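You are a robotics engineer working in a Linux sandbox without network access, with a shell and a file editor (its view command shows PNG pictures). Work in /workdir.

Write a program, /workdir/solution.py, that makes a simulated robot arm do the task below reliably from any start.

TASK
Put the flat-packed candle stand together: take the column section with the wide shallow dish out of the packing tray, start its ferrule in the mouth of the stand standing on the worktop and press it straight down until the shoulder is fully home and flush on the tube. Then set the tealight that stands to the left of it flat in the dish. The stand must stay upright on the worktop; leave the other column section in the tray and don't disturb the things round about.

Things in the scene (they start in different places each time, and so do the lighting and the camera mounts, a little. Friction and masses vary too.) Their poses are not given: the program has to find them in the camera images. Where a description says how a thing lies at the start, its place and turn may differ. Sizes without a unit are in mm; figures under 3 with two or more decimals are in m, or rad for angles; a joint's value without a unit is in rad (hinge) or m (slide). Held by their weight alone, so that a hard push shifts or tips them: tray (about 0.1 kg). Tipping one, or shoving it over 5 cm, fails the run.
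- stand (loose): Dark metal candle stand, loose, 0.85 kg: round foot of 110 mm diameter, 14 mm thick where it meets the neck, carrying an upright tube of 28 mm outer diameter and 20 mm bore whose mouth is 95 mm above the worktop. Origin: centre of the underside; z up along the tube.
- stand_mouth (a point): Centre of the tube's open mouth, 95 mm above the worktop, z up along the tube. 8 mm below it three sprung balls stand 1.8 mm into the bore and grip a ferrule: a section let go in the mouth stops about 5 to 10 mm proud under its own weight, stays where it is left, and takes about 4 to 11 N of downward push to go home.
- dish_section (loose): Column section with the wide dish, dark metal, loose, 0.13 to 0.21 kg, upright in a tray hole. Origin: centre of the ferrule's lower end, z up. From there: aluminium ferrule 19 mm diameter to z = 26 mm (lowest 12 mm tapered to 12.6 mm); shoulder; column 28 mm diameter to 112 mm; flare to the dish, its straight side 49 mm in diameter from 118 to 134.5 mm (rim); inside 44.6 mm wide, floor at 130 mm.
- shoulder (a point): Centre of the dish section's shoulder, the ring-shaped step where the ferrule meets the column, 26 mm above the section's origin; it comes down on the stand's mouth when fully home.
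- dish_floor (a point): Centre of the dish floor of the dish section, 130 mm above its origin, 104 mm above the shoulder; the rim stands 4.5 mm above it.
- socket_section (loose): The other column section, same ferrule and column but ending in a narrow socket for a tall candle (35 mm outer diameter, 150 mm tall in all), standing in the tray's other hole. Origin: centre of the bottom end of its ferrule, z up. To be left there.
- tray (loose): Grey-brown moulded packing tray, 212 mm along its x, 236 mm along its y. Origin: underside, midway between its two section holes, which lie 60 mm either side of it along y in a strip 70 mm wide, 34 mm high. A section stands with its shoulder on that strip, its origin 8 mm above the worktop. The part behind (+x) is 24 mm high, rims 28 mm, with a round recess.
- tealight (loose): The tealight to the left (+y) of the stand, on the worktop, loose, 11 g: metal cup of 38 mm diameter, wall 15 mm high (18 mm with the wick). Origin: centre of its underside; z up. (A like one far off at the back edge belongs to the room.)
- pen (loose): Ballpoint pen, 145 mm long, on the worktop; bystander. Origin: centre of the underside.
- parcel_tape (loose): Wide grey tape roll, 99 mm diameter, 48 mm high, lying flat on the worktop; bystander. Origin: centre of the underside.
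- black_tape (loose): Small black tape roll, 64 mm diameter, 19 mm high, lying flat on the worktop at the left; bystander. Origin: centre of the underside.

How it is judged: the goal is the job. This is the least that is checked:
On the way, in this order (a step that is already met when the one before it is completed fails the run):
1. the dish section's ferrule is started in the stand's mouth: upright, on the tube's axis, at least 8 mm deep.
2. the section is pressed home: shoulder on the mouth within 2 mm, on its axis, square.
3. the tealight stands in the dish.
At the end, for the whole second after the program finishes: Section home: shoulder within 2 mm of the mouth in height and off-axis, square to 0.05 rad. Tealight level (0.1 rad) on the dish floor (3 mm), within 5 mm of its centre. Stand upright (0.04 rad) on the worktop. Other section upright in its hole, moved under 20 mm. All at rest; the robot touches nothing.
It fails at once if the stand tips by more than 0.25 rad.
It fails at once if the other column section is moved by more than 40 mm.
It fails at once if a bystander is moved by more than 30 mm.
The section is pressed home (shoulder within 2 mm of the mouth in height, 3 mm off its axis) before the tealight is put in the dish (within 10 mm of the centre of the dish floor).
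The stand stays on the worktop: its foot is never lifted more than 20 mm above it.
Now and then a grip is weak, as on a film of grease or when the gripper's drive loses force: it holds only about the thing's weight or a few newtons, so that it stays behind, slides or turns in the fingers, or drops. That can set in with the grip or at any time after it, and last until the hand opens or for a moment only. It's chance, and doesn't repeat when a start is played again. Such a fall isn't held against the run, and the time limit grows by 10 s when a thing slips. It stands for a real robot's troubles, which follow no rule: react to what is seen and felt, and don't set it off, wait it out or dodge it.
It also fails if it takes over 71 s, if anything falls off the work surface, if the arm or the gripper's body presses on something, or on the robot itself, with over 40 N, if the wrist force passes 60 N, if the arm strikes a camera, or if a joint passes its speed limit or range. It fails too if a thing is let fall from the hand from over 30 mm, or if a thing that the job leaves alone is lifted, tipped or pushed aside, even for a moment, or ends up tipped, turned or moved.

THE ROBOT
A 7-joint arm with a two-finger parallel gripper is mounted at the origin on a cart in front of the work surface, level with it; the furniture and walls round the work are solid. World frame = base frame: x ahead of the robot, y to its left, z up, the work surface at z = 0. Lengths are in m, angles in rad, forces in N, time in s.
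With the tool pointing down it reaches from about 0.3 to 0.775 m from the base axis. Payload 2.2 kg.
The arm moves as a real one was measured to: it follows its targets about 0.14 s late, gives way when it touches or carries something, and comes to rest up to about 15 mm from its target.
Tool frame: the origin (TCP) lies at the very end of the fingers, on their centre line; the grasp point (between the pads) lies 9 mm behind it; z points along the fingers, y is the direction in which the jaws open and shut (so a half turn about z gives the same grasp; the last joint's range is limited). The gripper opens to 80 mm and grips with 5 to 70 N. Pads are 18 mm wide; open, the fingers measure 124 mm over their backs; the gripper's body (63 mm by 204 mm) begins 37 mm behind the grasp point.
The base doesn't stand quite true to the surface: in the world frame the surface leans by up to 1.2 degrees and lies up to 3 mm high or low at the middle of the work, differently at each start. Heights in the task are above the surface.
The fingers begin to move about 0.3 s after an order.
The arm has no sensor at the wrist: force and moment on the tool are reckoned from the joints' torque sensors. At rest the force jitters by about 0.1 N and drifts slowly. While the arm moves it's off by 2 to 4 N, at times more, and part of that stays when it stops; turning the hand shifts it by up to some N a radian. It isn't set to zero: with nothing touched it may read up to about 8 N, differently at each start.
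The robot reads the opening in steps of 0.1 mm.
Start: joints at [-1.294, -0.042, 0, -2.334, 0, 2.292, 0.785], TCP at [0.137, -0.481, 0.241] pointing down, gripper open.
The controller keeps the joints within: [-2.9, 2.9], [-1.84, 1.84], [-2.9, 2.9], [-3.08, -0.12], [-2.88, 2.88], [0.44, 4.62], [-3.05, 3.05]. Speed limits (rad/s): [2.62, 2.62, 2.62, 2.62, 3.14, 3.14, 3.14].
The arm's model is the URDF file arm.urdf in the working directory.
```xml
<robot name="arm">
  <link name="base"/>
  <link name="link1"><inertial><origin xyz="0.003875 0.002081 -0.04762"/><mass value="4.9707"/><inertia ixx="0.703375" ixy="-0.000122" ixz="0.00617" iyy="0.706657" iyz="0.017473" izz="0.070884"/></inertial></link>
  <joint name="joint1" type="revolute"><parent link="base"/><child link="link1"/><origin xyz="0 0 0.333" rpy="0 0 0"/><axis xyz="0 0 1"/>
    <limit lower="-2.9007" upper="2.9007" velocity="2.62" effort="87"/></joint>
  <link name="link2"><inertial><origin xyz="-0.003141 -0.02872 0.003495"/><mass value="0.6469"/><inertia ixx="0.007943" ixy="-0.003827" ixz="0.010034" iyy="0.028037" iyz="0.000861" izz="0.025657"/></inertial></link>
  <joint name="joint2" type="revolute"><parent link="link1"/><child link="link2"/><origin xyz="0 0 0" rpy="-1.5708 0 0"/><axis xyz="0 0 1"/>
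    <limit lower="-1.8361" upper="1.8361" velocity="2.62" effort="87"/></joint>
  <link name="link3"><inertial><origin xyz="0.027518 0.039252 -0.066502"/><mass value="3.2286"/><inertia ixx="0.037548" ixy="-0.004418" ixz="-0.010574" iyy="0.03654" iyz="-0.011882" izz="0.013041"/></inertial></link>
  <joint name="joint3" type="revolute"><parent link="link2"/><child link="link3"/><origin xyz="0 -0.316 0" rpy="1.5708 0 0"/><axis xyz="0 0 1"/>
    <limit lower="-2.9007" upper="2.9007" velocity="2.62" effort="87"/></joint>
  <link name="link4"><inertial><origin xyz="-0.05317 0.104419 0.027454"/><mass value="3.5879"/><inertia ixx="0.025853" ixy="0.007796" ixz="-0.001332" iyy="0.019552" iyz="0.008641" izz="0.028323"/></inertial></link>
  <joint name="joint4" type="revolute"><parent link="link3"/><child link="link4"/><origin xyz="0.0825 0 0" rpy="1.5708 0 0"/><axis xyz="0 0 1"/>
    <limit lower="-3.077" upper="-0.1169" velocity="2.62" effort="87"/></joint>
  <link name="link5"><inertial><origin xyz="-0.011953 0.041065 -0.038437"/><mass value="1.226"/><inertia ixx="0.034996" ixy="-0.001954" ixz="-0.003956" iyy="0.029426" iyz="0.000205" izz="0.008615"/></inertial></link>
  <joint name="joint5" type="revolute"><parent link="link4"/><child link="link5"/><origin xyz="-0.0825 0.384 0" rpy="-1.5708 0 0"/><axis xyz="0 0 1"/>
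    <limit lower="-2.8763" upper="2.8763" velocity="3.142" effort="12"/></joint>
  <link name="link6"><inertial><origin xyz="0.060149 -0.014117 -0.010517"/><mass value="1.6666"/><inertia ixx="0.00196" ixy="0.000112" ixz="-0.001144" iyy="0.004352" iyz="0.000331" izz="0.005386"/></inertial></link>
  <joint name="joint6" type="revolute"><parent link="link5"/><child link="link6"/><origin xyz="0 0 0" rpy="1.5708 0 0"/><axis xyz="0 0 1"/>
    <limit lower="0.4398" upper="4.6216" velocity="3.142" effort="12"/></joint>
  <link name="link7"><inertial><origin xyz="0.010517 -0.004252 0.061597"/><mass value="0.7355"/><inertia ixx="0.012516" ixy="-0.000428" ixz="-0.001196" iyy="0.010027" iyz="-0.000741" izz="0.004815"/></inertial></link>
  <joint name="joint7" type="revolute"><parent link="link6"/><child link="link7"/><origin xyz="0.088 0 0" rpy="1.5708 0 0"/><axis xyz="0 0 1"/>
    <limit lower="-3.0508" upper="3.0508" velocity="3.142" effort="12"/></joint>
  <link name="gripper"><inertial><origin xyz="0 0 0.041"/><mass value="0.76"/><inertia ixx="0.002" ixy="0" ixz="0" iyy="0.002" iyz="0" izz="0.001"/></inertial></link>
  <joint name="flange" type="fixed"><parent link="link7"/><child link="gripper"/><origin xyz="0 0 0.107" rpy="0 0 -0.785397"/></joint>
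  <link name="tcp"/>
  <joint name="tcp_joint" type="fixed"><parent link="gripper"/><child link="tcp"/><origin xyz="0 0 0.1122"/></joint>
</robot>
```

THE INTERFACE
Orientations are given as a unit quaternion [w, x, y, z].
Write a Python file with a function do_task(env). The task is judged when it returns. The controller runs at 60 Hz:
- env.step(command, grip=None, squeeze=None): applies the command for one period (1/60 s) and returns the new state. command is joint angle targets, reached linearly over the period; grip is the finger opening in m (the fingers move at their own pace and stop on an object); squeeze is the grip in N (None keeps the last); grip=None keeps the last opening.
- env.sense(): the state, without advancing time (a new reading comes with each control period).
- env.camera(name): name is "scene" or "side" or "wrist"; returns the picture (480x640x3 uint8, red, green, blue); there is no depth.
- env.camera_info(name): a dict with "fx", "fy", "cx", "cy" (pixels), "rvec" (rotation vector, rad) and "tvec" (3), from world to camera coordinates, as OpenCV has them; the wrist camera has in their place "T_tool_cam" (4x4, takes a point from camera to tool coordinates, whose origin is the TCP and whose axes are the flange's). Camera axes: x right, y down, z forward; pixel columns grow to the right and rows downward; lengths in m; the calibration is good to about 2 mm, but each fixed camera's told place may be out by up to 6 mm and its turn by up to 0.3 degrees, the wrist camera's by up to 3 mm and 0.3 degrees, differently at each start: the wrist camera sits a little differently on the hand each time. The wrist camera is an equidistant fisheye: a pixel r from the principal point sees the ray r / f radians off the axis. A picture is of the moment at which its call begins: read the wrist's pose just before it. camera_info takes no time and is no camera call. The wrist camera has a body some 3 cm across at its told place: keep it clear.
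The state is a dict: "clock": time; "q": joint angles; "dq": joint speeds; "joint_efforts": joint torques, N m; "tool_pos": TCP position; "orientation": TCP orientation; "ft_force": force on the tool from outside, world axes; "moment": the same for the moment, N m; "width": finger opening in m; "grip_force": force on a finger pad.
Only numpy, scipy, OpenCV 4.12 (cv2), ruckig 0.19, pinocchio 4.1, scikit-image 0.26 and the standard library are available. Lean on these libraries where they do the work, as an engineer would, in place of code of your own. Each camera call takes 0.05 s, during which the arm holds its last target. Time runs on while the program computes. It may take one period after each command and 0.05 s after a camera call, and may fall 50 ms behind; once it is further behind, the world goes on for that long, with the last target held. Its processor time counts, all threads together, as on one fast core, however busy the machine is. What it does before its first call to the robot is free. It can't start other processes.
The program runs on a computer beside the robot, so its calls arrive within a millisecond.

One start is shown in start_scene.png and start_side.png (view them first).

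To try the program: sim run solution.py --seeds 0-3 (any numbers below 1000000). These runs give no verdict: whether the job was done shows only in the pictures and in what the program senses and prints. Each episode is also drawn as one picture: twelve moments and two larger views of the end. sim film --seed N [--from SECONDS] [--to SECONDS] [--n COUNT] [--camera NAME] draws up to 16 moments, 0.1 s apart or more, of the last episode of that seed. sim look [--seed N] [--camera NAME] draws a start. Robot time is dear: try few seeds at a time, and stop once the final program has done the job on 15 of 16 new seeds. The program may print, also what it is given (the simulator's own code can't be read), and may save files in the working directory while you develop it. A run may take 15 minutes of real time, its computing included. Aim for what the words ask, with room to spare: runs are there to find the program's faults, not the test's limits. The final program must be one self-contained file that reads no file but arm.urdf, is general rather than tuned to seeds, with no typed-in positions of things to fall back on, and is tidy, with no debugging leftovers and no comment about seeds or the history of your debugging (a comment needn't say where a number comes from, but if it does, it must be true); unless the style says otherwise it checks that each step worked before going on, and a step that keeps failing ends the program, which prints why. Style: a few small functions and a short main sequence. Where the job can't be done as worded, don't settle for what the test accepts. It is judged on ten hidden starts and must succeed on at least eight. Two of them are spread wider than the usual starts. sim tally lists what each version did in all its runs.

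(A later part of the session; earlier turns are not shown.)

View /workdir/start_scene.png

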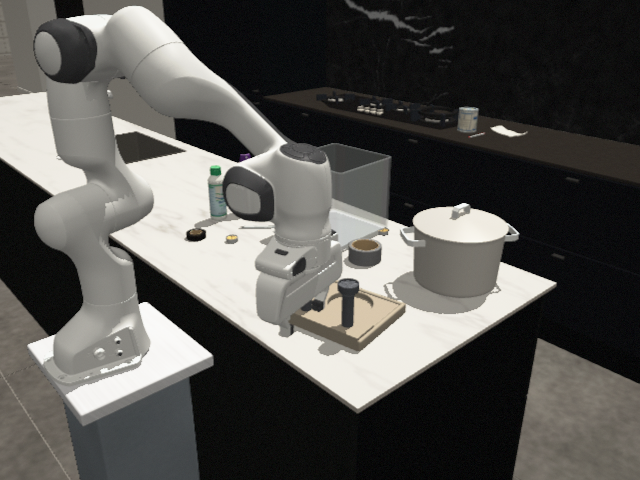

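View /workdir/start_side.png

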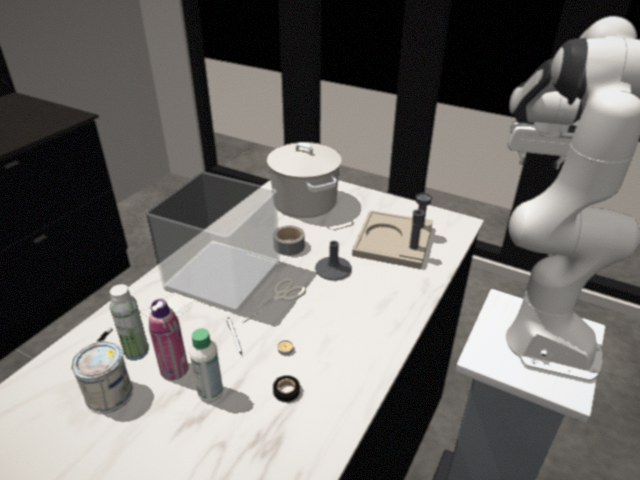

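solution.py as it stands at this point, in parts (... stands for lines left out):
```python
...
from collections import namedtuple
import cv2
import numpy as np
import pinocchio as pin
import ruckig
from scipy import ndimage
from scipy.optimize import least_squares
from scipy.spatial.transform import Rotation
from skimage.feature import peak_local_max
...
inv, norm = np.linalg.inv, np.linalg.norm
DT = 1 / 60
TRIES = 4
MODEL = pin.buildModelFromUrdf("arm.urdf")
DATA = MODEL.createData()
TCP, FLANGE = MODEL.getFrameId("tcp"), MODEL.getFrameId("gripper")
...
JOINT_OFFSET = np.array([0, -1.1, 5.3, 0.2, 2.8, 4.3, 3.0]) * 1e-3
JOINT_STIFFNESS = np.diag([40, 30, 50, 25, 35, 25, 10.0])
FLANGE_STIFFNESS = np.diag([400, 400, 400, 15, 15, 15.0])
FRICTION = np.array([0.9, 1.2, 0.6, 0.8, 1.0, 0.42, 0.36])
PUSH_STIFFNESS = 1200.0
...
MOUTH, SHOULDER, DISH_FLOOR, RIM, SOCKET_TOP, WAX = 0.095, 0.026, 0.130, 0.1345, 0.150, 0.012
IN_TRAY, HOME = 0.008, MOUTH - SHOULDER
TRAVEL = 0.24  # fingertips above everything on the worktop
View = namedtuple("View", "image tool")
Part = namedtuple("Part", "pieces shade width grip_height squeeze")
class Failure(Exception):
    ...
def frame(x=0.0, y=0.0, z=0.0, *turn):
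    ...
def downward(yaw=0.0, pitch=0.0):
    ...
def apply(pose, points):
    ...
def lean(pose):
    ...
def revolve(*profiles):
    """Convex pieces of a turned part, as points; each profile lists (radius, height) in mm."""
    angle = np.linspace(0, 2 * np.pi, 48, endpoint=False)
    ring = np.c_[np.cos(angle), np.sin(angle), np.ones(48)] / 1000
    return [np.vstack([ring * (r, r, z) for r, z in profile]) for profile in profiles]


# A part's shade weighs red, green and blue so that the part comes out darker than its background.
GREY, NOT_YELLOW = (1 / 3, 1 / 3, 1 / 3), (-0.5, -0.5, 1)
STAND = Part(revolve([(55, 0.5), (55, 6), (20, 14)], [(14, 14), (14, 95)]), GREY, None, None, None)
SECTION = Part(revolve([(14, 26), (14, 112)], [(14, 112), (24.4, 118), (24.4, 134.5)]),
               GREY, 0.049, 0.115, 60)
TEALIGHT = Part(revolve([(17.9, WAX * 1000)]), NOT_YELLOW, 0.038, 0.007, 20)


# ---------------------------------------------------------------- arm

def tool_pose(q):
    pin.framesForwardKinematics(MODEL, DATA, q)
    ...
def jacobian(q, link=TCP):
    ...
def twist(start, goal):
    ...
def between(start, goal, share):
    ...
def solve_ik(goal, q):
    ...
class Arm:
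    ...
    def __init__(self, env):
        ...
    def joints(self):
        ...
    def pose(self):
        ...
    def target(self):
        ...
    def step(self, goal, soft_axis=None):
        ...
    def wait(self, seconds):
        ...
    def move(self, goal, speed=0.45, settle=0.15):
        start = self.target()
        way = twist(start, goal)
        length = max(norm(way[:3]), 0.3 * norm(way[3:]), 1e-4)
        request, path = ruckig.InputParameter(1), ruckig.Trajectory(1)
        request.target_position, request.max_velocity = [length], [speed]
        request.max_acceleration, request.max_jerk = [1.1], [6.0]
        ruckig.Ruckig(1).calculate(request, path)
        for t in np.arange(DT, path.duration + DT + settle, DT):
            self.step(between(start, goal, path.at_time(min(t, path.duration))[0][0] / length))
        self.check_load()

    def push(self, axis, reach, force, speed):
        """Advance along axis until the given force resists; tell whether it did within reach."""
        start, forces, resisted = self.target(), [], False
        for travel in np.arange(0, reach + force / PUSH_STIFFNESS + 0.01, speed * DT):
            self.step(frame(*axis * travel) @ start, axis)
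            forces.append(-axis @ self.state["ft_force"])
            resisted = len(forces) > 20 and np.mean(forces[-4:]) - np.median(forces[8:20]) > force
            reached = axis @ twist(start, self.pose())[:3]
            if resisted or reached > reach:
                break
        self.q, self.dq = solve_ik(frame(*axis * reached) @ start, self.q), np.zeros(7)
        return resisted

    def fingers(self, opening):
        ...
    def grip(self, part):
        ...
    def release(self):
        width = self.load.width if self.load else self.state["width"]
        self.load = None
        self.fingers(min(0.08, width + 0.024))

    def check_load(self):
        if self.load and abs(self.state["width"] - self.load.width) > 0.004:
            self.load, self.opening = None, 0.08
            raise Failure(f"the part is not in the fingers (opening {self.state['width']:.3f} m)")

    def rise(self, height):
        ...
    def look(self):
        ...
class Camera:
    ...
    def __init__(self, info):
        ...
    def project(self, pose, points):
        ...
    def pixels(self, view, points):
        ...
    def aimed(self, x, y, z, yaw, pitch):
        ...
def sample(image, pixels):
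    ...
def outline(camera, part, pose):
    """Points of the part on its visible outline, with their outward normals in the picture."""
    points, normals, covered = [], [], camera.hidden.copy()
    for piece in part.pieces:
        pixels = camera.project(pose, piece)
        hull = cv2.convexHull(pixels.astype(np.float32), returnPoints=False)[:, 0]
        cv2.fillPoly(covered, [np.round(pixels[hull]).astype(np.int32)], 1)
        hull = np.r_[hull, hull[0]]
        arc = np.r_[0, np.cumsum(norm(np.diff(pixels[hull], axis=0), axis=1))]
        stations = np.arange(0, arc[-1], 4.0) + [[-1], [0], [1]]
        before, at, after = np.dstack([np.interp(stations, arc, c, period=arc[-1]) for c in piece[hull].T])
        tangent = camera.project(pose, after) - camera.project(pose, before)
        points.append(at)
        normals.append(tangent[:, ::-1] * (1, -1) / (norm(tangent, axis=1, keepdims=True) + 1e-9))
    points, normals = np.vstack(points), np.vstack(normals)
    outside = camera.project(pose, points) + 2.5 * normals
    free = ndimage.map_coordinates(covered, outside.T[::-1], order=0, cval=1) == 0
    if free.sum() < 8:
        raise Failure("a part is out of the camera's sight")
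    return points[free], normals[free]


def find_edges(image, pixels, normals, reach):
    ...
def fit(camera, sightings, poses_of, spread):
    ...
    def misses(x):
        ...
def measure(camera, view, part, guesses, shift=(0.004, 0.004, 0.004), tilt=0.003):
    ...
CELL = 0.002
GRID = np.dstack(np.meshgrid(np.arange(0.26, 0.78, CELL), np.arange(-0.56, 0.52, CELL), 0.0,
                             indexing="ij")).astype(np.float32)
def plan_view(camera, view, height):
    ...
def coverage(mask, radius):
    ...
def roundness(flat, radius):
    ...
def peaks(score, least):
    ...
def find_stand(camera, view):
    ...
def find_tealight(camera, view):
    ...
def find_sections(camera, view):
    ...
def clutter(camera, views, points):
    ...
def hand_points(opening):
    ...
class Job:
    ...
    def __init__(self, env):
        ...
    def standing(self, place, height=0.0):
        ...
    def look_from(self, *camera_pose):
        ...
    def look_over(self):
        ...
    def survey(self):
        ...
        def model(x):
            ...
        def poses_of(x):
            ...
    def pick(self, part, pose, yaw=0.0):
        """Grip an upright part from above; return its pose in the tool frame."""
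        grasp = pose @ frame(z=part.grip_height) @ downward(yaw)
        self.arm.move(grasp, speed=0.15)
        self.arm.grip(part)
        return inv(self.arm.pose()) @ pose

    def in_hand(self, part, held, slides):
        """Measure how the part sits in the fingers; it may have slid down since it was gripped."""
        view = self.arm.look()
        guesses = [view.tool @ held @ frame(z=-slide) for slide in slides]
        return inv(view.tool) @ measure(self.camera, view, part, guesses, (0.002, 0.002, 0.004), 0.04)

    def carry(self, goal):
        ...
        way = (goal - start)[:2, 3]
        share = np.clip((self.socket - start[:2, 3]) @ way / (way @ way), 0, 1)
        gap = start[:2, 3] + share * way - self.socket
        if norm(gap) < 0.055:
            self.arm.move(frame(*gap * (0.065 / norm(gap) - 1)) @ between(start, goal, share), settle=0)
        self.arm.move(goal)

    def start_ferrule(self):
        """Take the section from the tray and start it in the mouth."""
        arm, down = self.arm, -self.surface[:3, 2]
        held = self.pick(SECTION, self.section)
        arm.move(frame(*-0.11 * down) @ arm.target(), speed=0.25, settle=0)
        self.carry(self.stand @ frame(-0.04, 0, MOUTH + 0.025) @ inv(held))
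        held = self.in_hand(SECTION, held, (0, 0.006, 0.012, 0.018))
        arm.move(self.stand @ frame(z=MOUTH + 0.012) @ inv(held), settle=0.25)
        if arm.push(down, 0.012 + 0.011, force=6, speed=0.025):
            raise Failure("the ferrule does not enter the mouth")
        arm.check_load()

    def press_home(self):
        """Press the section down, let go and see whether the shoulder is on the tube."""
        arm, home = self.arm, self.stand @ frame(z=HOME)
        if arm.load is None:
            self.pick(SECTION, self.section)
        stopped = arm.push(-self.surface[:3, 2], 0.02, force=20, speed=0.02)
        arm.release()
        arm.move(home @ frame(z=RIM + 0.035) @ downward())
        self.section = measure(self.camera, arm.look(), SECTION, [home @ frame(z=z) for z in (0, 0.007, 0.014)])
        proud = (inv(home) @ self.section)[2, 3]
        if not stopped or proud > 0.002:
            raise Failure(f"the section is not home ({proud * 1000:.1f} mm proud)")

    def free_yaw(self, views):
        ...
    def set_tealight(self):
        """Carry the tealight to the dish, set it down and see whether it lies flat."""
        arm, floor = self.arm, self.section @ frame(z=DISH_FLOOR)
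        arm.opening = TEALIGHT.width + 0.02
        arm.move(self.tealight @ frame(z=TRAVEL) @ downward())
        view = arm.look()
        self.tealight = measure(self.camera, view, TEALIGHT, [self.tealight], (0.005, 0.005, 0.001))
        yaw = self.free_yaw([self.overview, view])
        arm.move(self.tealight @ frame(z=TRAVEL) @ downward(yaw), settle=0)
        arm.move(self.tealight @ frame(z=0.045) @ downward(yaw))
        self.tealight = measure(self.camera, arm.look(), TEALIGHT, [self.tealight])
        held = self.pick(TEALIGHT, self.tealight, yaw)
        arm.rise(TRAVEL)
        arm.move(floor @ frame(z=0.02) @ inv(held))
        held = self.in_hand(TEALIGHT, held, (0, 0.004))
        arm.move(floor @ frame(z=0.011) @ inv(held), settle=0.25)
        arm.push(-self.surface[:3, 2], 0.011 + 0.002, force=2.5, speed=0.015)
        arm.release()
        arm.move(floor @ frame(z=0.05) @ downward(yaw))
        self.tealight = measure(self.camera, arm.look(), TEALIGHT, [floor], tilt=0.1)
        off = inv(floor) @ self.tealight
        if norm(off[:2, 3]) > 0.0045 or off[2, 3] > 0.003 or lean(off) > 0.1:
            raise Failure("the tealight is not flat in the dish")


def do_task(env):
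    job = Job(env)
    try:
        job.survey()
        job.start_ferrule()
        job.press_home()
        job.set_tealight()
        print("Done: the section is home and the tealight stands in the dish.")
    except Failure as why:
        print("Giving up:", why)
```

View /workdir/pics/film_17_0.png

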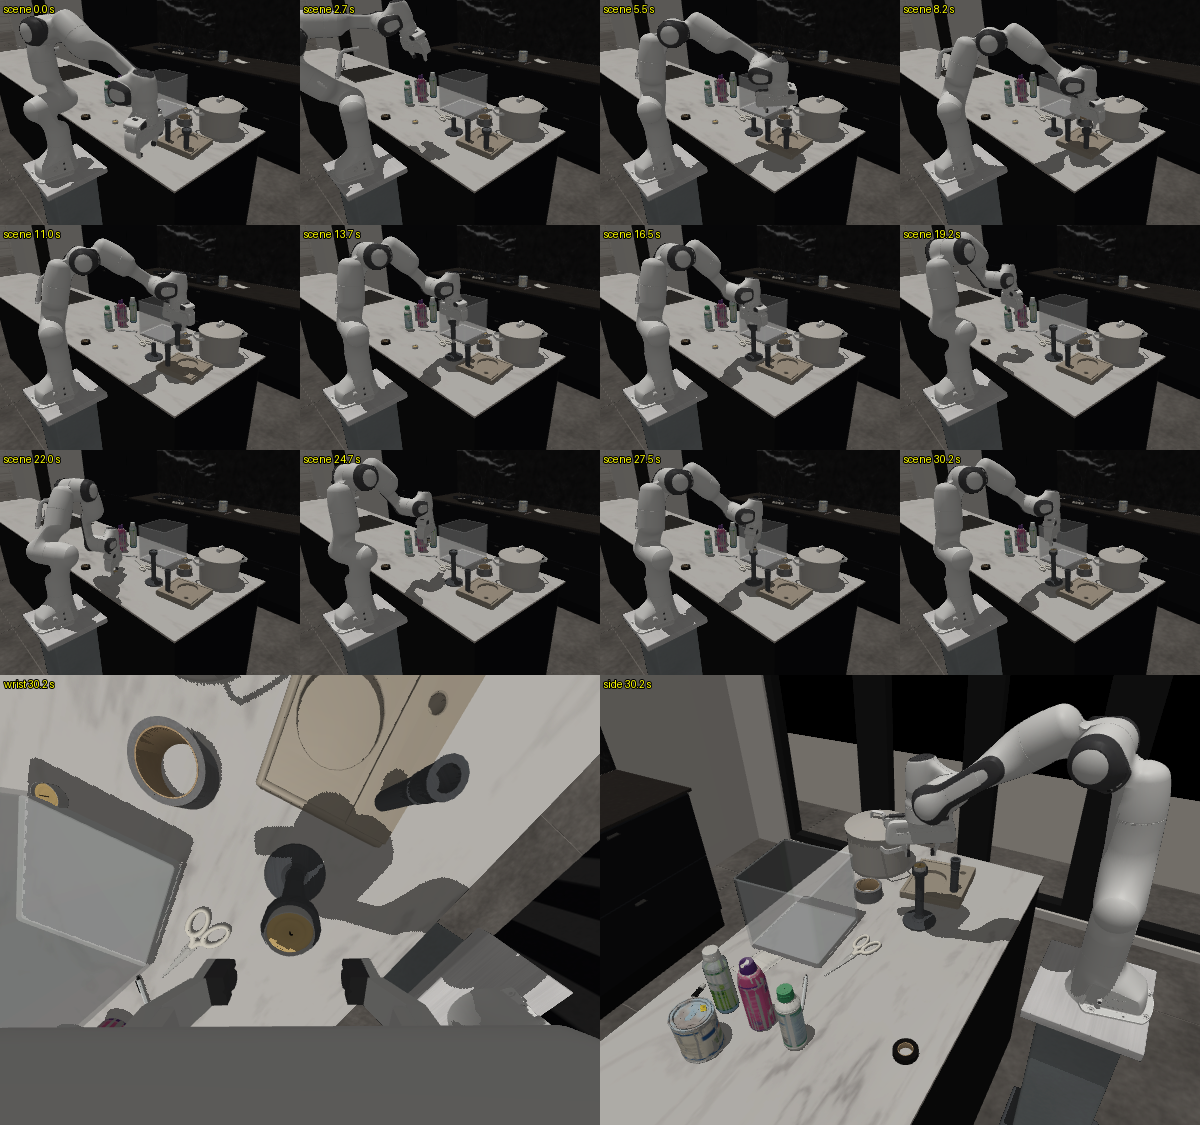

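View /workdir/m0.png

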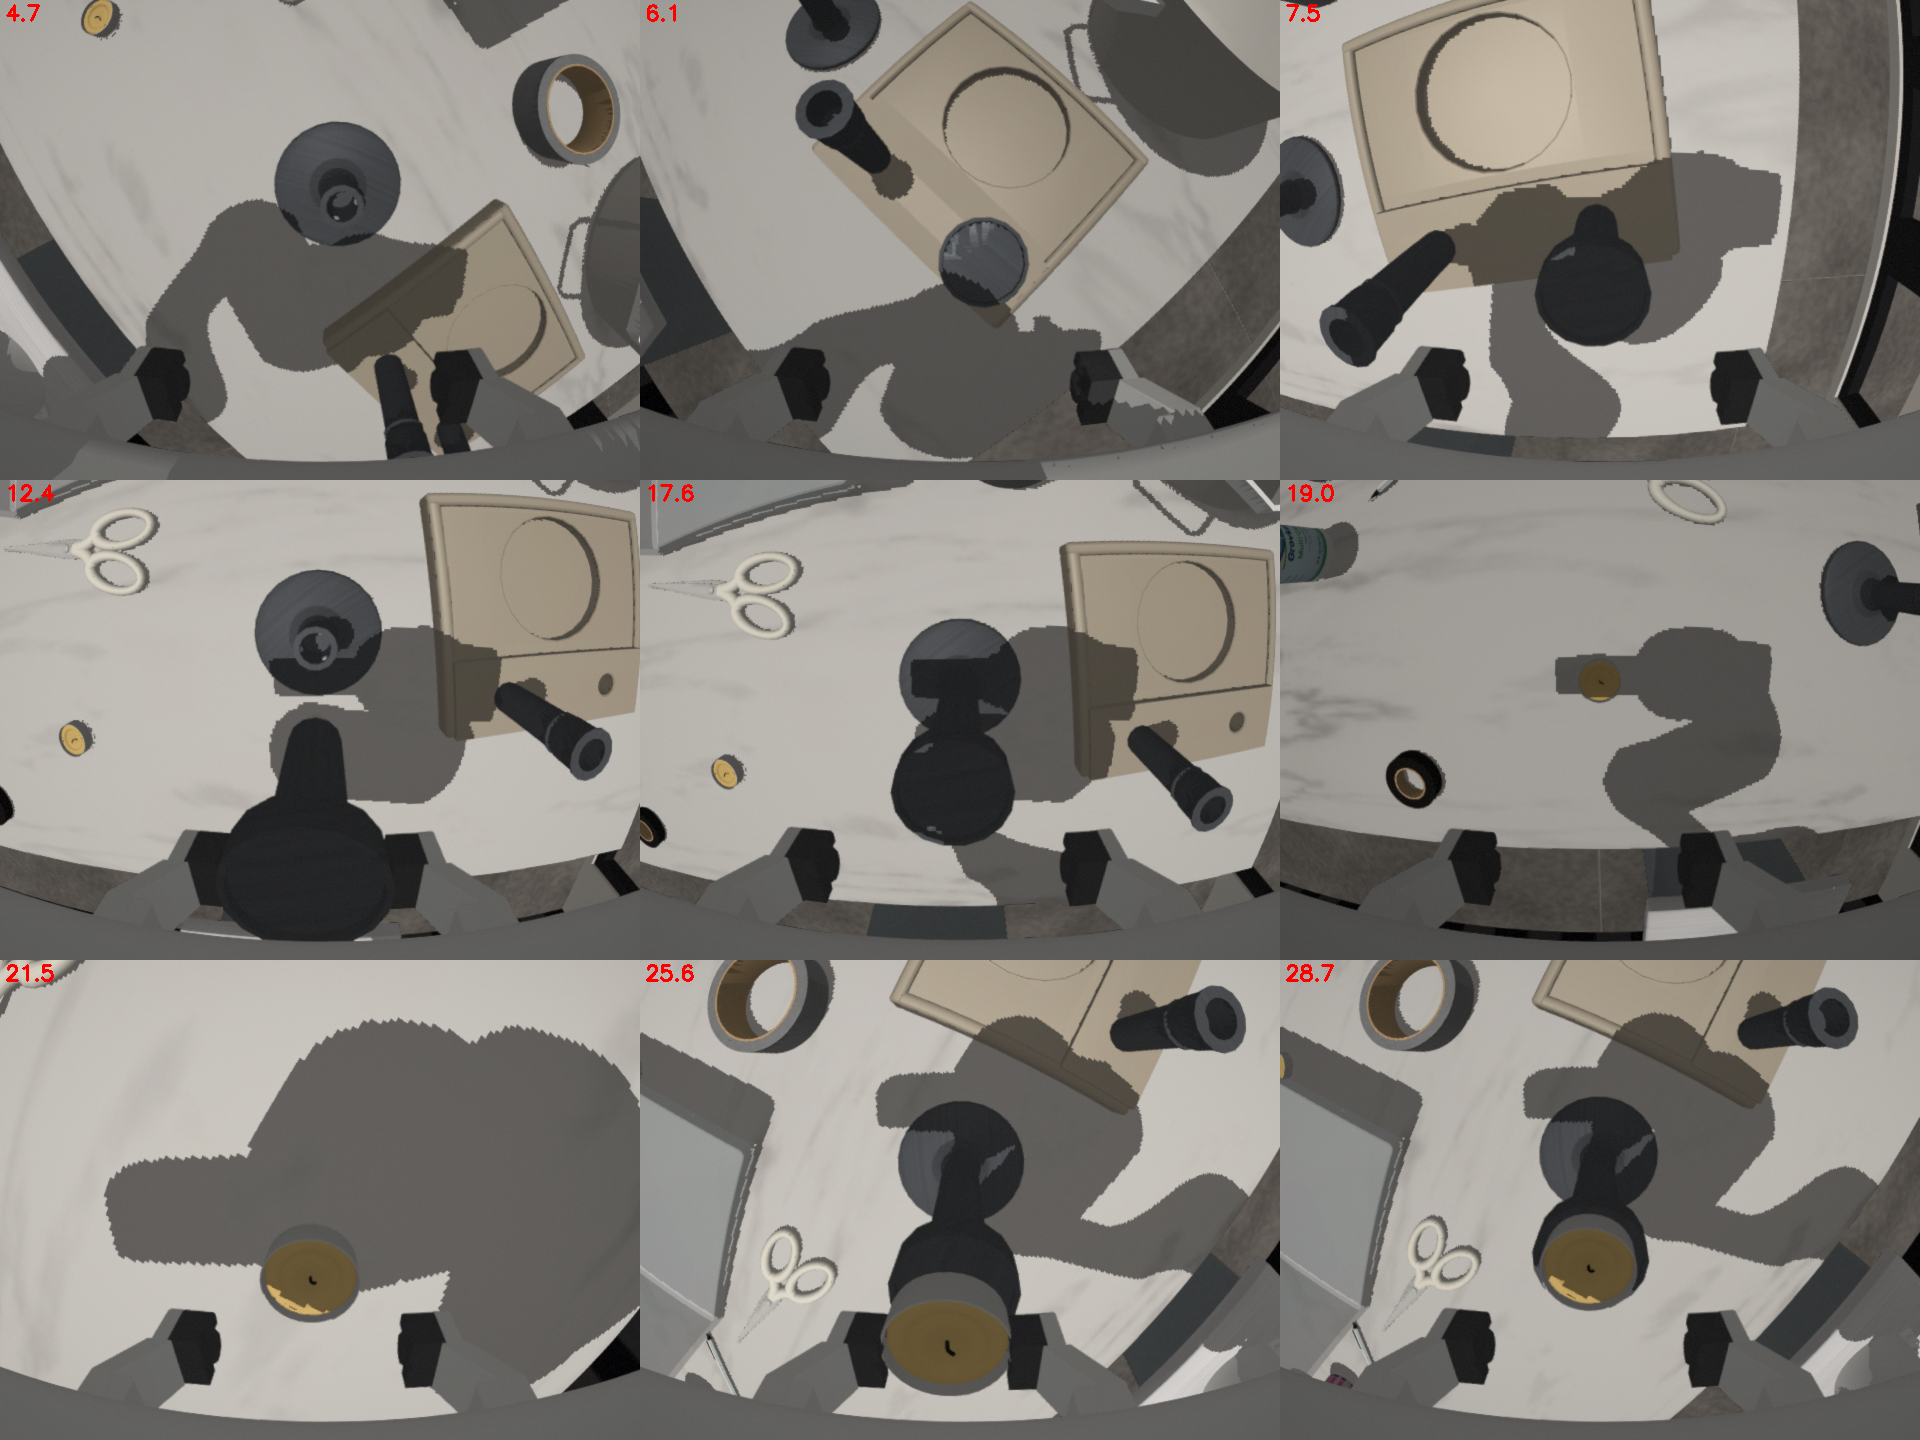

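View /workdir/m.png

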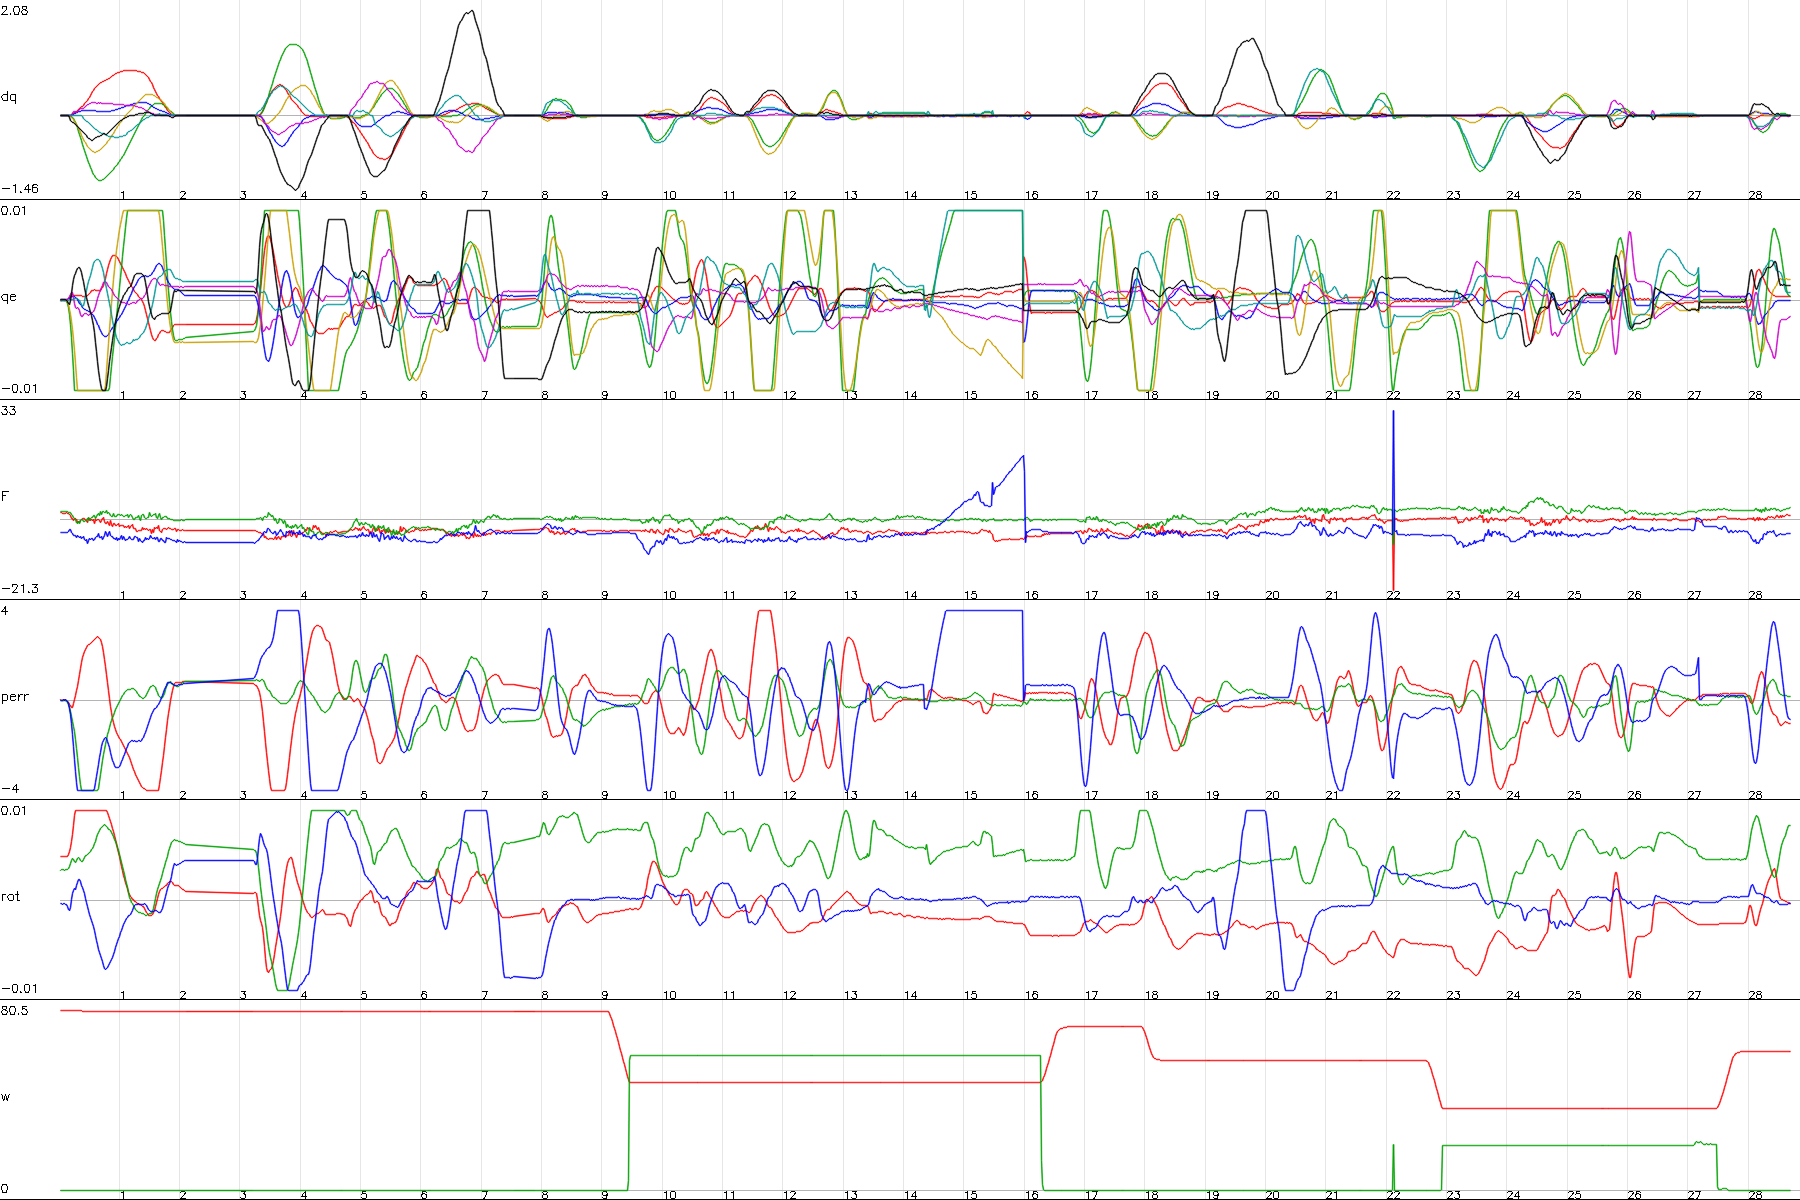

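```bash
cd /workdir; python3 - <<'E'
s=open('solution.py').read()
def rep(a,b):
    global s
    assert s.count(a)==1,a
    s=s.replace(a,b)
rep('''TEALIGHT = Part(revolve([(17.9, WAX * 1000)]), NOT_YELLOW, 0.038, 0.007, 20)''',
'''TEALIGHT = Part(revolve([(17.9, 12)], [(18.2, 15)]), NOT_YELLOW, 0.038, 0.007, 20)  # wax, cup's mouth''')
rep('''    points, normals, covered = [], [], camera.hidden.copy()
''','''    points, normals, cover = [], [], np.zeros_like(camera.hidden)
''')
rep('''        cv2.fillPoly(covered, [np.round(pixels[hull]).astype(np.int32)], 1)
''','''        cover += cv2.fillPoly(np.zeros_like(cover), [np.round(pixels[hull]).astype(np.int32)], 1)
''')
rep('''    outside = camera.project(pose, points) + 2.5 * normals
    free = ndimage.map_coordinates(covered, outside.T[::-1], order=0, cval=1) == 0
''','''    pixels = camera.project(pose, points)
    beside = lambda mask, by: ndimage.map_coordinates(mask, (pixels + by * normals).T[::-1], order=0, cval=9)
    # The wax shows only where it lies behind the cup's mouth; other parts show all their pieces.
    free = beside(cover, -1.0) == 2 if part is TEALIGHT else beside(cover, 2.5) == 0
    free &= beside(camera.hidden, 2.5) == 0
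''')
rep("request.max_acceleration, request.max_jerk = [1.1], [6.0]","request.max_acceleration, request.max_jerk = [2.2 * speed], [10 * speed]")
rep('''        self.q, self.dq = solve_ik(frame(*axis * reached) @ start, self.q), np.zeros(7)
''','''        for eased in np.linspace(travel, reached + 0.0005, 15)[1:]:
            self.step(frame(*axis * eased) @ start, axis)
''')
open('solution.py','w').write(s)
E
cat > off.py <<'E'
import pickle,glob,solution as S,numpy as np
from solution import *
np.set_printoptions(precision=1,suppress=True,linewidth=200)
for wz,wr,mr in[(12,17.9,18.2),(12,18.1,18.5),(11.5,18.1,18.5),(11,18.2,18.5),(12,18.2,18.2),(11,18.4,18.4)]:
  S.TEALIGHT=S.TEALIGHT._replace(pieces=revolve([(wr,wz)],[(mr,15)]));print(wz,wr,mr)
  for f in sorted(glob.glob('data/r_*')):
    d,log,V=pickle.load(open(f,'rb'));c=Camera(d['info']);c.mount=d['mount'];V=[View(v[1].astype(np.float32),v[2]) for v in V]
    p=inv(d['surface'])@V[7].tool;g=d['surface']@frame(*p[:2,3]);fl=d['section']@frame(z=DISH_FLOOR);o=[]
    for v,gg in[(V[6],g),(V[7],g),(V[9],fl)]:
        seen=inv(v.tool@c.mount)@gg
        x,m=S.fit(c,[(S.TEALIGHT,v)],lambda x:[seen@frame(*x,0)],np.array([.004]*3+[.1,.1]));o+=[x*1e3,round(m[0]*100)]
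    print('  ',*o)
E
python3 off.py
```

```text
12 17.9 18.2
   [ 0.1  0.1 -1.   4.8 16.4] 98 [  0.3   0.1   0.1 -15.9  -2.7] 94 [  1.2  -1.   -0.5 -13.3  -1.2] 94
   [-0.9 -0.  -2.4 -4.5 27.9] 100 [-0.2  0.4  0.1  3.9 -7.6] 98 [ 1.4  0.3 -0.5  3.4 -5.1] 93
12 18.1 18.5
   [ -0.    0.2  -2.1   3.8 -12.4] 92 [ -0.1   0.9  -1.4 -19.8  -3.2] 98 [  0.8  -0.4  -1.8 -21.3  -5.1] 98
   [-1.   0.1 -3.9  2.3  4.4] 95 [ -0.9   0.3  -1.2   4.9 -15.9] 97 [  0.7   0.3  -1.8   1.6 -13.6] 94
11.5 18.1 18.5
   [-0.1  0.2 -1.7  1.1 -2.5] 92 [ -0.    0.8  -0.7 -12.6  -0.5] 97 [  0.8  -0.4  -1.3 -10.9  -0.5] 97
   [-1.2  0.1 -3.8  2.6 13.1] 95 [-0.9  0.3 -0.7  3.7 -5.2] 100 [ 0.6  0.3 -1.4  2.9  0.2] 94
11 18.2 18.5
   [-0.5  0.2 -2.3  2.5 10.3] 92 [-0.1  1.  -0.6 -2.5  4.5] 99 [ 0.7 -0.1 -1.5  0.1  4.8] 96
   [-1.5  0.2 -4.3  4.6 24.2] 95 [-1.3  0.3 -0.8  1.6  8.4] 100 [ 0.2  0.2 -1.7  0.7 13.5] 95
12 18.2 18.2
   [-0.1  0.2 -2.4  5.2  2.1] 100 [-0.1  0.9 -1.5 -8.7  1.3] 93 [ 0.8 -0.3 -2.1 -8.7  0.4] 95
   [-1.3  0.1 -4.8 -0.2 21.9] 100 [-1.2  0.3 -1.7  0.7  3. ] 95 [ 0.6  0.3 -2.2  2.9  3.8] 96
11 18.4 18.4
   [-1.   0.3 -4.5  7.3 21.6] 98 [-0.4  1.5 -1.7  5.7 10.3] 96 [ 0.4  0.4 -2.4  7.3  9.3] 96
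   [-1.9  0.2 -6.3  1.3 31. ] 100 [-1.9  0.2 -2.  -1.7 18.9] 94 [-0.1  0.2 -2.4 -0.2 19. ] 99
```

```bash
cd /workdir; python3 - <<'E'
s=open('solution.py').read()
def rep(a,b):
    global s
    assert s.count(a)==1,a
    s=s.replace(a,b)
rep("[(17.9, 12)], [(18.2, 15)]","[(17.9, 11.5)], [(18.3, 15)]")
rep('''        arm.move(grasp, speed=0.15)'''.replace('arm','self.arm',1),'''        self.arm.move(grasp, speed=0.07, settle=0)''')
rep('''            self.load, self.opening = None, 0.08
            raise Failure(f"the part is not in the fingers (opening {self.state['width']:.3f} m)")''',
'''            self.release()
            raise Failure("the part is not in the fingers")''')
rep('''        width = self.load.width if self.load else self.state["width"]
        self.load = None
        self.fingers(min(0.08, width + 0.024))''','''        part, self.load = self.load, None
        self.fingers(part.width + 0.024)''')
a=s.index('    def start_ferrule');b=s.index('    def press_home')
s=s[:a]+'''    def fetch_section(self):
        """Lift the section out of the tray."""
        self.held = self.pick(SECTION, self.section)
        self.arm.move(frame(*0.115 * self.surface[:3, 2]) @ self.arm.target(), speed=0.25, settle=0)

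    def start_ferrule(self):
        """Bring the section over the stand and start its ferrule in the mouth."""
        arm = self.arm
        if arm.load is None:
            if norm((self.section - self.stand)[:2, 3]) < 0.01:
                return
            self.fetch_section()
        self.carry(self.stand @ frame(-0.04, 0, MOUTH + 0.028) @ inv(self.held))
        view = arm.look()
        self.stand = measure(self.camera, view, STAND, [self.stand], (0.004, 0.004, 1e-4), 1e-4)
        self.held = self.in_hand(view, SECTION, self.held, (0, 0.006, 0.012, 0.018))
        arm.move(self.stand @ frame(z=MOUTH + 0.014) @ inv(self.held), speed=0.1)
        if arm.push(-self.surface[:3, 2], 0.014 + 0.011, force=6, speed=0.025):
            arm.move(frame(z=0.04) @ arm.target(), speed=0.1)
            raise Failure("the ferrule does not enter the mouth")
        arm.check_load()

    def refind_section(self):
        """If the section has left the hand, see where it is."""
        if self.arm.load:
            return
        view = self.look_over()
        try:
            guess = self.standing(find_sections(self.camera, view)[0], IN_TRAY)
        except Failure:
            guess = self.stand @ frame(z=HOME + 0.007)
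        self.arm.move(guess @ frame(z=RIM + 0.04) @ downward())
        self.section = measure(self.camera, self.arm.look(), SECTION, [guess], tilt=0.02)

'''+s[b:]
rep('''    def in_hand(self, part, held, slides):''','''    def in_hand(self, view, part, held, slides):''')
rep('''        view = self.arm.look()
        guesses =''','''        guesses =''')
rep("self.in_hand(TEALIGHT","self.in_hand(arm.look(), TEALIGHT")
rep("arm.move(floor @ frame(z=0.011) @ inv(held), settle=0.25)","arm.move(floor @ frame(z=0.011) @ inv(held), speed=0.05)")
rep("arm.move(self.tealight @ frame(z=0.045) @ downward(yaw))","arm.move(self.tealight @ frame(z=0.045) @ downward(yaw), speed=0.3)")
rep("arm.move(home @ frame(z=RIM + 0.035) @ downward())","arm.move(home @ frame(z=RIM + 0.04) @ downward(), speed=0.2)")
rep("arm.move(floor @ frame(z=0.05) @ downward(yaw))","arm.move(floor @ frame(z=0.05) @ downward(yaw), speed=0.15)")
a=s.index('def do_task')
s=s[:a].rstrip()+'''

    def refind_tealight(self):
        self.tealight = self.standing(find_tealight(self.camera, self.look_over()))


def attempt(step, recover=None):
    """Run a step until it works, calling recover before each further try."""
    for tries in range(TRIES):
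        try:
            if tries and recover:
                recover()
            return step()
        except Failure as why:
            print(f"{step.__name__}: {why}")
    raise Failure(f"{step.__name__} failed {TRIES} times")


def do_task(env):
    job = Job(env)
    try:
        attempt(job.survey)
        attempt(job.start_ferrule, job.refind_section)
        attempt(job.press_home)
        attempt(job.set_tealight, job.refind_tealight)
        print("Done: the section is home and the tealight stands in the dish.")
    except Failure as why:
        print("Giving up:", why)
'''
open('solution.py','w').write(s)
E
cat solution.py devtail.py > dev.py; sim run dev.py --seeds 2-9
```

```text
seed 2: ran (34.19 s, 0.66 s of it while the program computed)
  peaks (forces smoothed over 0.04 s; joint_speed as a share of its limit): {'wrist_N': 22.84, 'joint_speed': 0.65}
  printed:
      7.5  fit stand [-1.1 -2.  -0.3  0.4 -2.  -1.4 -1.2 13.6 -2.8  1.5  2.4  3.1 -0.5  1.2  0.2] [ 81.8  92.3 100.   96.9  80.  100. ]
      7.5 survey [array([481.5,  92.4,  -0. ]), array([ 503.1, -306.6,    2.6]), array([587.2, 256.2,   2.5])] [ 480. -190.]
     13.7  fit stand [0.1 0.1 0.  0.  0. ] [85.7]
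     13.7  fit sec [-0.1  0.3  0.2 -5.3 -4. ] [94.6]
     16.3 push 6 False tcp in stand [ -0.1  -0.3 198.6] w 48.1
     18.3 push 20 True tcp in stand [ -1.9  -0.3 184.4] w 48.1
     20.2  fit sec [ 1.  -0.1 -0.3  0.2  0.3] [89.9]
     21.6  fit tea [-0.2  0.8 -0.3 -0.  -0. ] [90.2]
     21.6 yaw -0.6
     24.2  fit tea [-0.1  0.4  0.  -0.3 -0.5] [98.7]
     28.7  fit tea [ 0.5  0.1  0.7 -9.2 -9.1] [98.8]
     30.8 push 2.5 True tcp in stand [  0.9  -0.2 205.4] w 37.0
     32.7  fit tea [ 0.2  0.   0.2 -3.6 11.3] [97.4]
    Done: the section is home and the tealight stands in the dish.
     32.7 key 482_92
seed 3: ran (34.98 s, 0.52 s of it while the program computed)
  peaks (forces smoothed over 0.04 s; joint_speed as a share of its limit): {'wrist_N': 20.42, 'joint_speed': 0.62}
  printed:
      7.3  fit stand [ -1.1  -0.1   1.3   1.    2.2   0.7  -4.4   3.8 -18.5   1.2  -0.6   3.   -4.9  -0.4  -2.6] [100.   89.7 100.  100.   87.1  99. ]
      7.3 survey [array([533.2, -76.6,  -4.1]), array([ 482.9, -386.9,    1.8]), array([541.6, 333.4,  -2.4])] [ 474. -264.]
     13.3  fit stand [-0.   0.1 -0.   0.  -0. ] [99.]
     13.3  fit sec [-0.4  0.1 -0.6 -0.6 -3.7] [100.]
     15.9 push 6 False tcp in stand [  0.3  -0.2 199.2] w 47.9
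     17.8 push 20 True tcp in stand [ -0.9  -0.2 185.1] w 47.9
     19.7  fit sec [ 0.7 -0.3  0.5 -0.1  0.1] [70.]
     19.7  fit sec [ 0.7 -0.3 -6.5 -0.1  0.1] [70.]
     19.7  fit sec [  0.7  -0.3 -13.4  -0.1   0.1] [70.]
     21.5  fit tea [ 0.3  0.3  0.1 -0.   0.1] [98.3]
     21.5 yaw -1.4
     24.7  fit tea [ 0.1  0.2  1.1 -0.6  0. ] [96.2]
     29.6  fit tea [ 0.2 -0.   0.4 -7.8  2.4] [97.8]
     31.7 push 2.5 True tcp in stand [  0.7  -0.2 206.1] w 36.6
     33.6  fit tea [ 0.1 -0.2  0.1 -9.6 15.4] [94.9]
    Done: the section is home and the tealight stands in the dish.
     33.6 key 533_-77
seed 4: ran (33.02 s, 0.72 s of it while the program computed)
  peaks (forces smoothed over 0.04 s; joint_speed as a share of its limit): {'wrist_N': 21.97, 'joint_speed': 0.66}
  printed:
      7.3  fit stand [-1.4  0.7 -0.8  0.1  1.2  2.6  3.3 -5.   9.9 -1.9  0.3 -2.5  3.  -0.8 -2.3] [ 98.2  90.5 100.  100.  100.  100. ]
      7.3 survey [array([630.1, -49.7,   2.3]), array([ 487.6, -283. ,   12.8]), array([499.2, 153.7,   2.5])] [ 482. -412.]
     12.4  fit stand [0.1 0.4 0.  0.  0. ] [99.]
     12.4  fit sec [ 0.1  0.6  0.4 -4.7  2.6] [94.7]
     15.0 push 6 False tcp in stand [  0.   -0.6 197.8] w 47.7
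     16.9 push 20 True tcp in stand [ -1.5  -0.8 184.3] w 47.7
     18.8  fit sec [ 0.5  0.3  0.4 -1.1  0. ] [88.1]
     20.3  fit tea [ 0.4  0.7 -0.2  0.   0. ] [93.4]
     20.3 yaw 0.4
     22.8  fit tea [ 0.   0.3  0.6 -0.4 -0.4] [97.5]
     27.3  fit tea [ -0.4   0.5   0.  -18.1  -9.2] [98.8]
     29.6 push 2.5 True tcp in stand [  0.8  -0.2 206. ] w 36.0
     31.5  fit tea [  0.1  -0.2   0.1 -10.9  -2.3] [95.1]
    Done: the section is home and the tealight stands in the dish.
     31.5 key 630_-49
seed 5: ran (34.08 s, 0.44 s of it while the program computed)
  peaks (forces smoothed over 0.04 s; joint_speed as a share of its limit): {'wrist_N': 22.26, 'joint_speed': 0.64}
  printed:
      7.4  fit stand [-1.9  2.1 -0.5 -0.7  0.5 -1.7 -1.5 16.   0.1 -1.1  2.4 -3.  -3.6 -3.3  0.2] [100.  100.  100.  100.   98.6  93.9]
      7.4 survey [array([552.9,  -3.6,  -1.5]), array([ 371. , -381.7,    0.5]), array([444.7, 202.2,   1.8])] [ 380. -262.]
     13.6  fit stand [0.  0.2 0.  0.  0. ] [100.]
     13.6  fit sec [-0.6  0.5 -1.1 -3.5 -1.9] [92.2]
     16.2 push 6 False tcp in stand [  0.4  -0.4 199.6] w 47.9
     18.1 push 20 True tcp in stand [ -1.1  -0.4 184.8] w 47.9
     20.1  fit sec [ 1.5 -0.1  0.6 -0.4  0.5] [89.8]
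     21.5  fit tea [ 0.   0.7 -0.1  0.   0. ] [93.2]
     21.5 yaw 0.4
     24.0  fit tea [-0.3  0.2  0.2  0.5 -0.8] [96.2]
     28.6  fit tea [  0.3   0.3   0.7   7.3 -12.5] [98.8]
     30.7 push 2.5 True tcp in stand [  1.5  -0.2 206.1] w 36.0
     32.6  fit tea [0.3 0.  0.4 5.  2.3] [98.7]
    Done: the section is home and the tealight stands in the dish.
     32.6 key 553_-3
seed 6: ran (33.82 s, 0.27 s of it while the program computed)
  peaks (forces smoothed over 0.04 s; joint_speed as a share of its limit): {'wrist_N': 21.64, 'joint_speed': 0.68}
  printed:
      7.0  fit stand [-1.7 -0.5  2.1  1.8  0.8  2.2  4.   2.4 13.4  0.6 -0.3 -1.7  4.8  1.9 -6.7] [100.  100.  100.  100.   95.9  99.1]
      7.0 survey [array([464.6,  85.7,   4.7]), array([ 466.5, -219.3,   11.9]), array([413.9, 397.3,   6.1])] [ 470. -102.]
     12.9  fit stand [ 0.1 -0.  -0.  -0.   0. ] [100.]
     12.9  fit sec [-0.6  0.2 -1.1 -0.2 -3.4] [94.7]
     15.5 push 6 False tcp in stand [  0.7  -0.2 199.2] w 47.9
     17.4 push 20 True tcp in stand [ -0.7  -0.2 184.6] w 47.9
     19.3  fit sec [ 1.1 -0.1  0.4  1.  -0.3] [84.5]
     20.9  fit tea [0.1 0.1 0.  0.  0.2] [98.3]
     20.9 yaw -1.0
     23.8  fit tea [-0.1  0.2  0.7 -0.5  0.3] [98.8]
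     28.5  fit tea [ 0.4  0.1  0.4 -7.1  3.1] [100.]
     30.5 push 2.5 True tcp in stand [  1.2  -0.2 206.1] w 36.8
     32.4  fit tea [ 0.1  0.1 -0.2 -4.1 12.2] [97.5]
    Done: the section is home and the tealight stands in the dish.
     32.4 key 465_86
seed 7: ran (33.15 s, 0.3 s of it while the program computed)
  peaks (forces smoothed over 0.04 s; joint_speed as a share of its limit): {'wrist_N': 20.53, 'joint_speed': 0.67}
  printed:
      7.0  fit stand [ 0.1 -0.   1.1  2.1 -0.9  1.9  0.  15.7 -8.8  2.6  0.9  2.2 -0.1 -1.4 -5.8] [ 96.4  94.9 100.   93.9  93.  100. ]
      7.0 survey [array([616.6, -29.1,   0.6]), array([ 460.2, -280.2,    3.2]), array([580.6, 306.1,   5.5])] [ 474. -398.]
     12.2  fit stand [-0.2  0.3  0.  -0.   0. ] [100.]
     12.2  fit sec [-0.2  0.3 -0.1 -3.2 -1.2] [96.2]
     14.8 push 6 False tcp in stand [  0.2  -0.3 198.6] w 48.1
     16.7 push 20 True tcp in stand [ -1.3  -0.4 184.9] w 48.1
     18.6  fit sec [ 1.  -0.3  0.5  0.4 -0.2] [71.8]
     18.6  fit sec [ 1.  -0.3 -6.4  0.6 -0.4] [73.6]
     18.6  fit sec [ 1.8 -0.5 -3.1  0.3 -0.1] [16.1]
     20.2  fit tea [ 1.1  1.2 -0.1 -0.   0.1] [96.7]
     20.2 yaw 0.8
     23.0  fit tea [-0.1 -0.   0.7 -0.   0.1] [93.9]
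     27.8  fit tea [-0.1  0.1  0.1  3.2 -0.6] [100.]
     29.9 push 2.5 True tcp in stand [  1.5  -0.4 206.3] w 36.6
     31.7  fit tea [ 0.4  0.  -0.1  2.8 15.3] [95.1]
    Done: the section is home and the tealight stands in the dish.
     31.7 key 616_-29
seed 8: ran (34.24 s, 0.41 s of it while the program computed)
  peaks (forces smoothed over 0.04 s; joint_speed as a share of its limit): {'wrist_N': 21.59, 'joint_speed': 0.68}
  printed:
      7.2  fit stand [ 0.4 -1.   0.8  0.7 -2.1 -2.1  0.3 -2.6  6.8  1.4  0.8  1.8  1.4  0.4 -1.9] [100.  100.  100.  100.   98.6  99.1]
      7.2 survey [array([505.4,  96.8,   0. ]), array([ 423.9, -238.5,    9.5]), array([498.4, 338.1,  -0.5])] [ 388. -124.]
     13.1  fit stand [-0.   0.1  0.   0.   0. ] [100.]
     13.1  fit sec [-0.1  0.2  0.1 -1.9 -1. ] [96.2]
     15.8 push 6 False tcp in stand [  0.2  -0.2 197.9] w 48.1
     17.6 push 20 True tcp in stand [ -1.7  -0.2 184.7] w 48.1
     19.6  fit sec [ 0.9 -0.1  0.5 -0.1  0. ] [90.]
     21.0  fit tea [-0.   0.8 -0.1  0.   0.1] [93.3]
     21.0 yaw -1.2
     24.0  fit tea [ 0.2  0.1  0.9  0.4 -0.3] [100.]
     28.6  fit tea [  0.4  -0.4  -1.3  38.5 -56. ] [96.5]
     30.9 push 2.5 True tcp in stand [  0.9   0.4 207.7] w 36.1
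     32.8  fit tea [ 0.2 -0.4  0.1  0.1 12.1] [94.9]
    Done: the section is home and the tealight stands in the dish.
     32.8 key 505_97
seed 9: ran (5.98 s, 1.23 s of it while the program computed)
  peaks (forces smoothed over 0.04 s; joint_speed as a share of its limit): {'wrist_N': 1.76, 'joint_speed': 0.48}
  printed:
    g: the two sections are not to be seen in the tray
    g: the two sections are not to be seen in the tray
    g: the two sections are not to be seen in the tray
    g: the two sections are not to be seen in the tray
    Giving up: g failed 4 times
      4.4 key 1799224208.5853891
seed 2 drawn, picture: /workdir/pics/film_25_2.png
seed 3 drawn, picture: /workdir/pics/film_25_3.png
seed 4 drawn, picture: /workdir/pics/film_25_4.png
seed 5 drawn, picture: /workdir/pics/film_25_5.png
seed 6 drawn, picture: /workdir/pics/film_25_6.png
seed 7 drawn, picture: /workdir/pics/film_25_7.png
seed 8 drawn, picture: /workdir/pics/film_25_8.png
seed 9 drawn, picture: /workdir/pics/film_25_9.png
8 run
```

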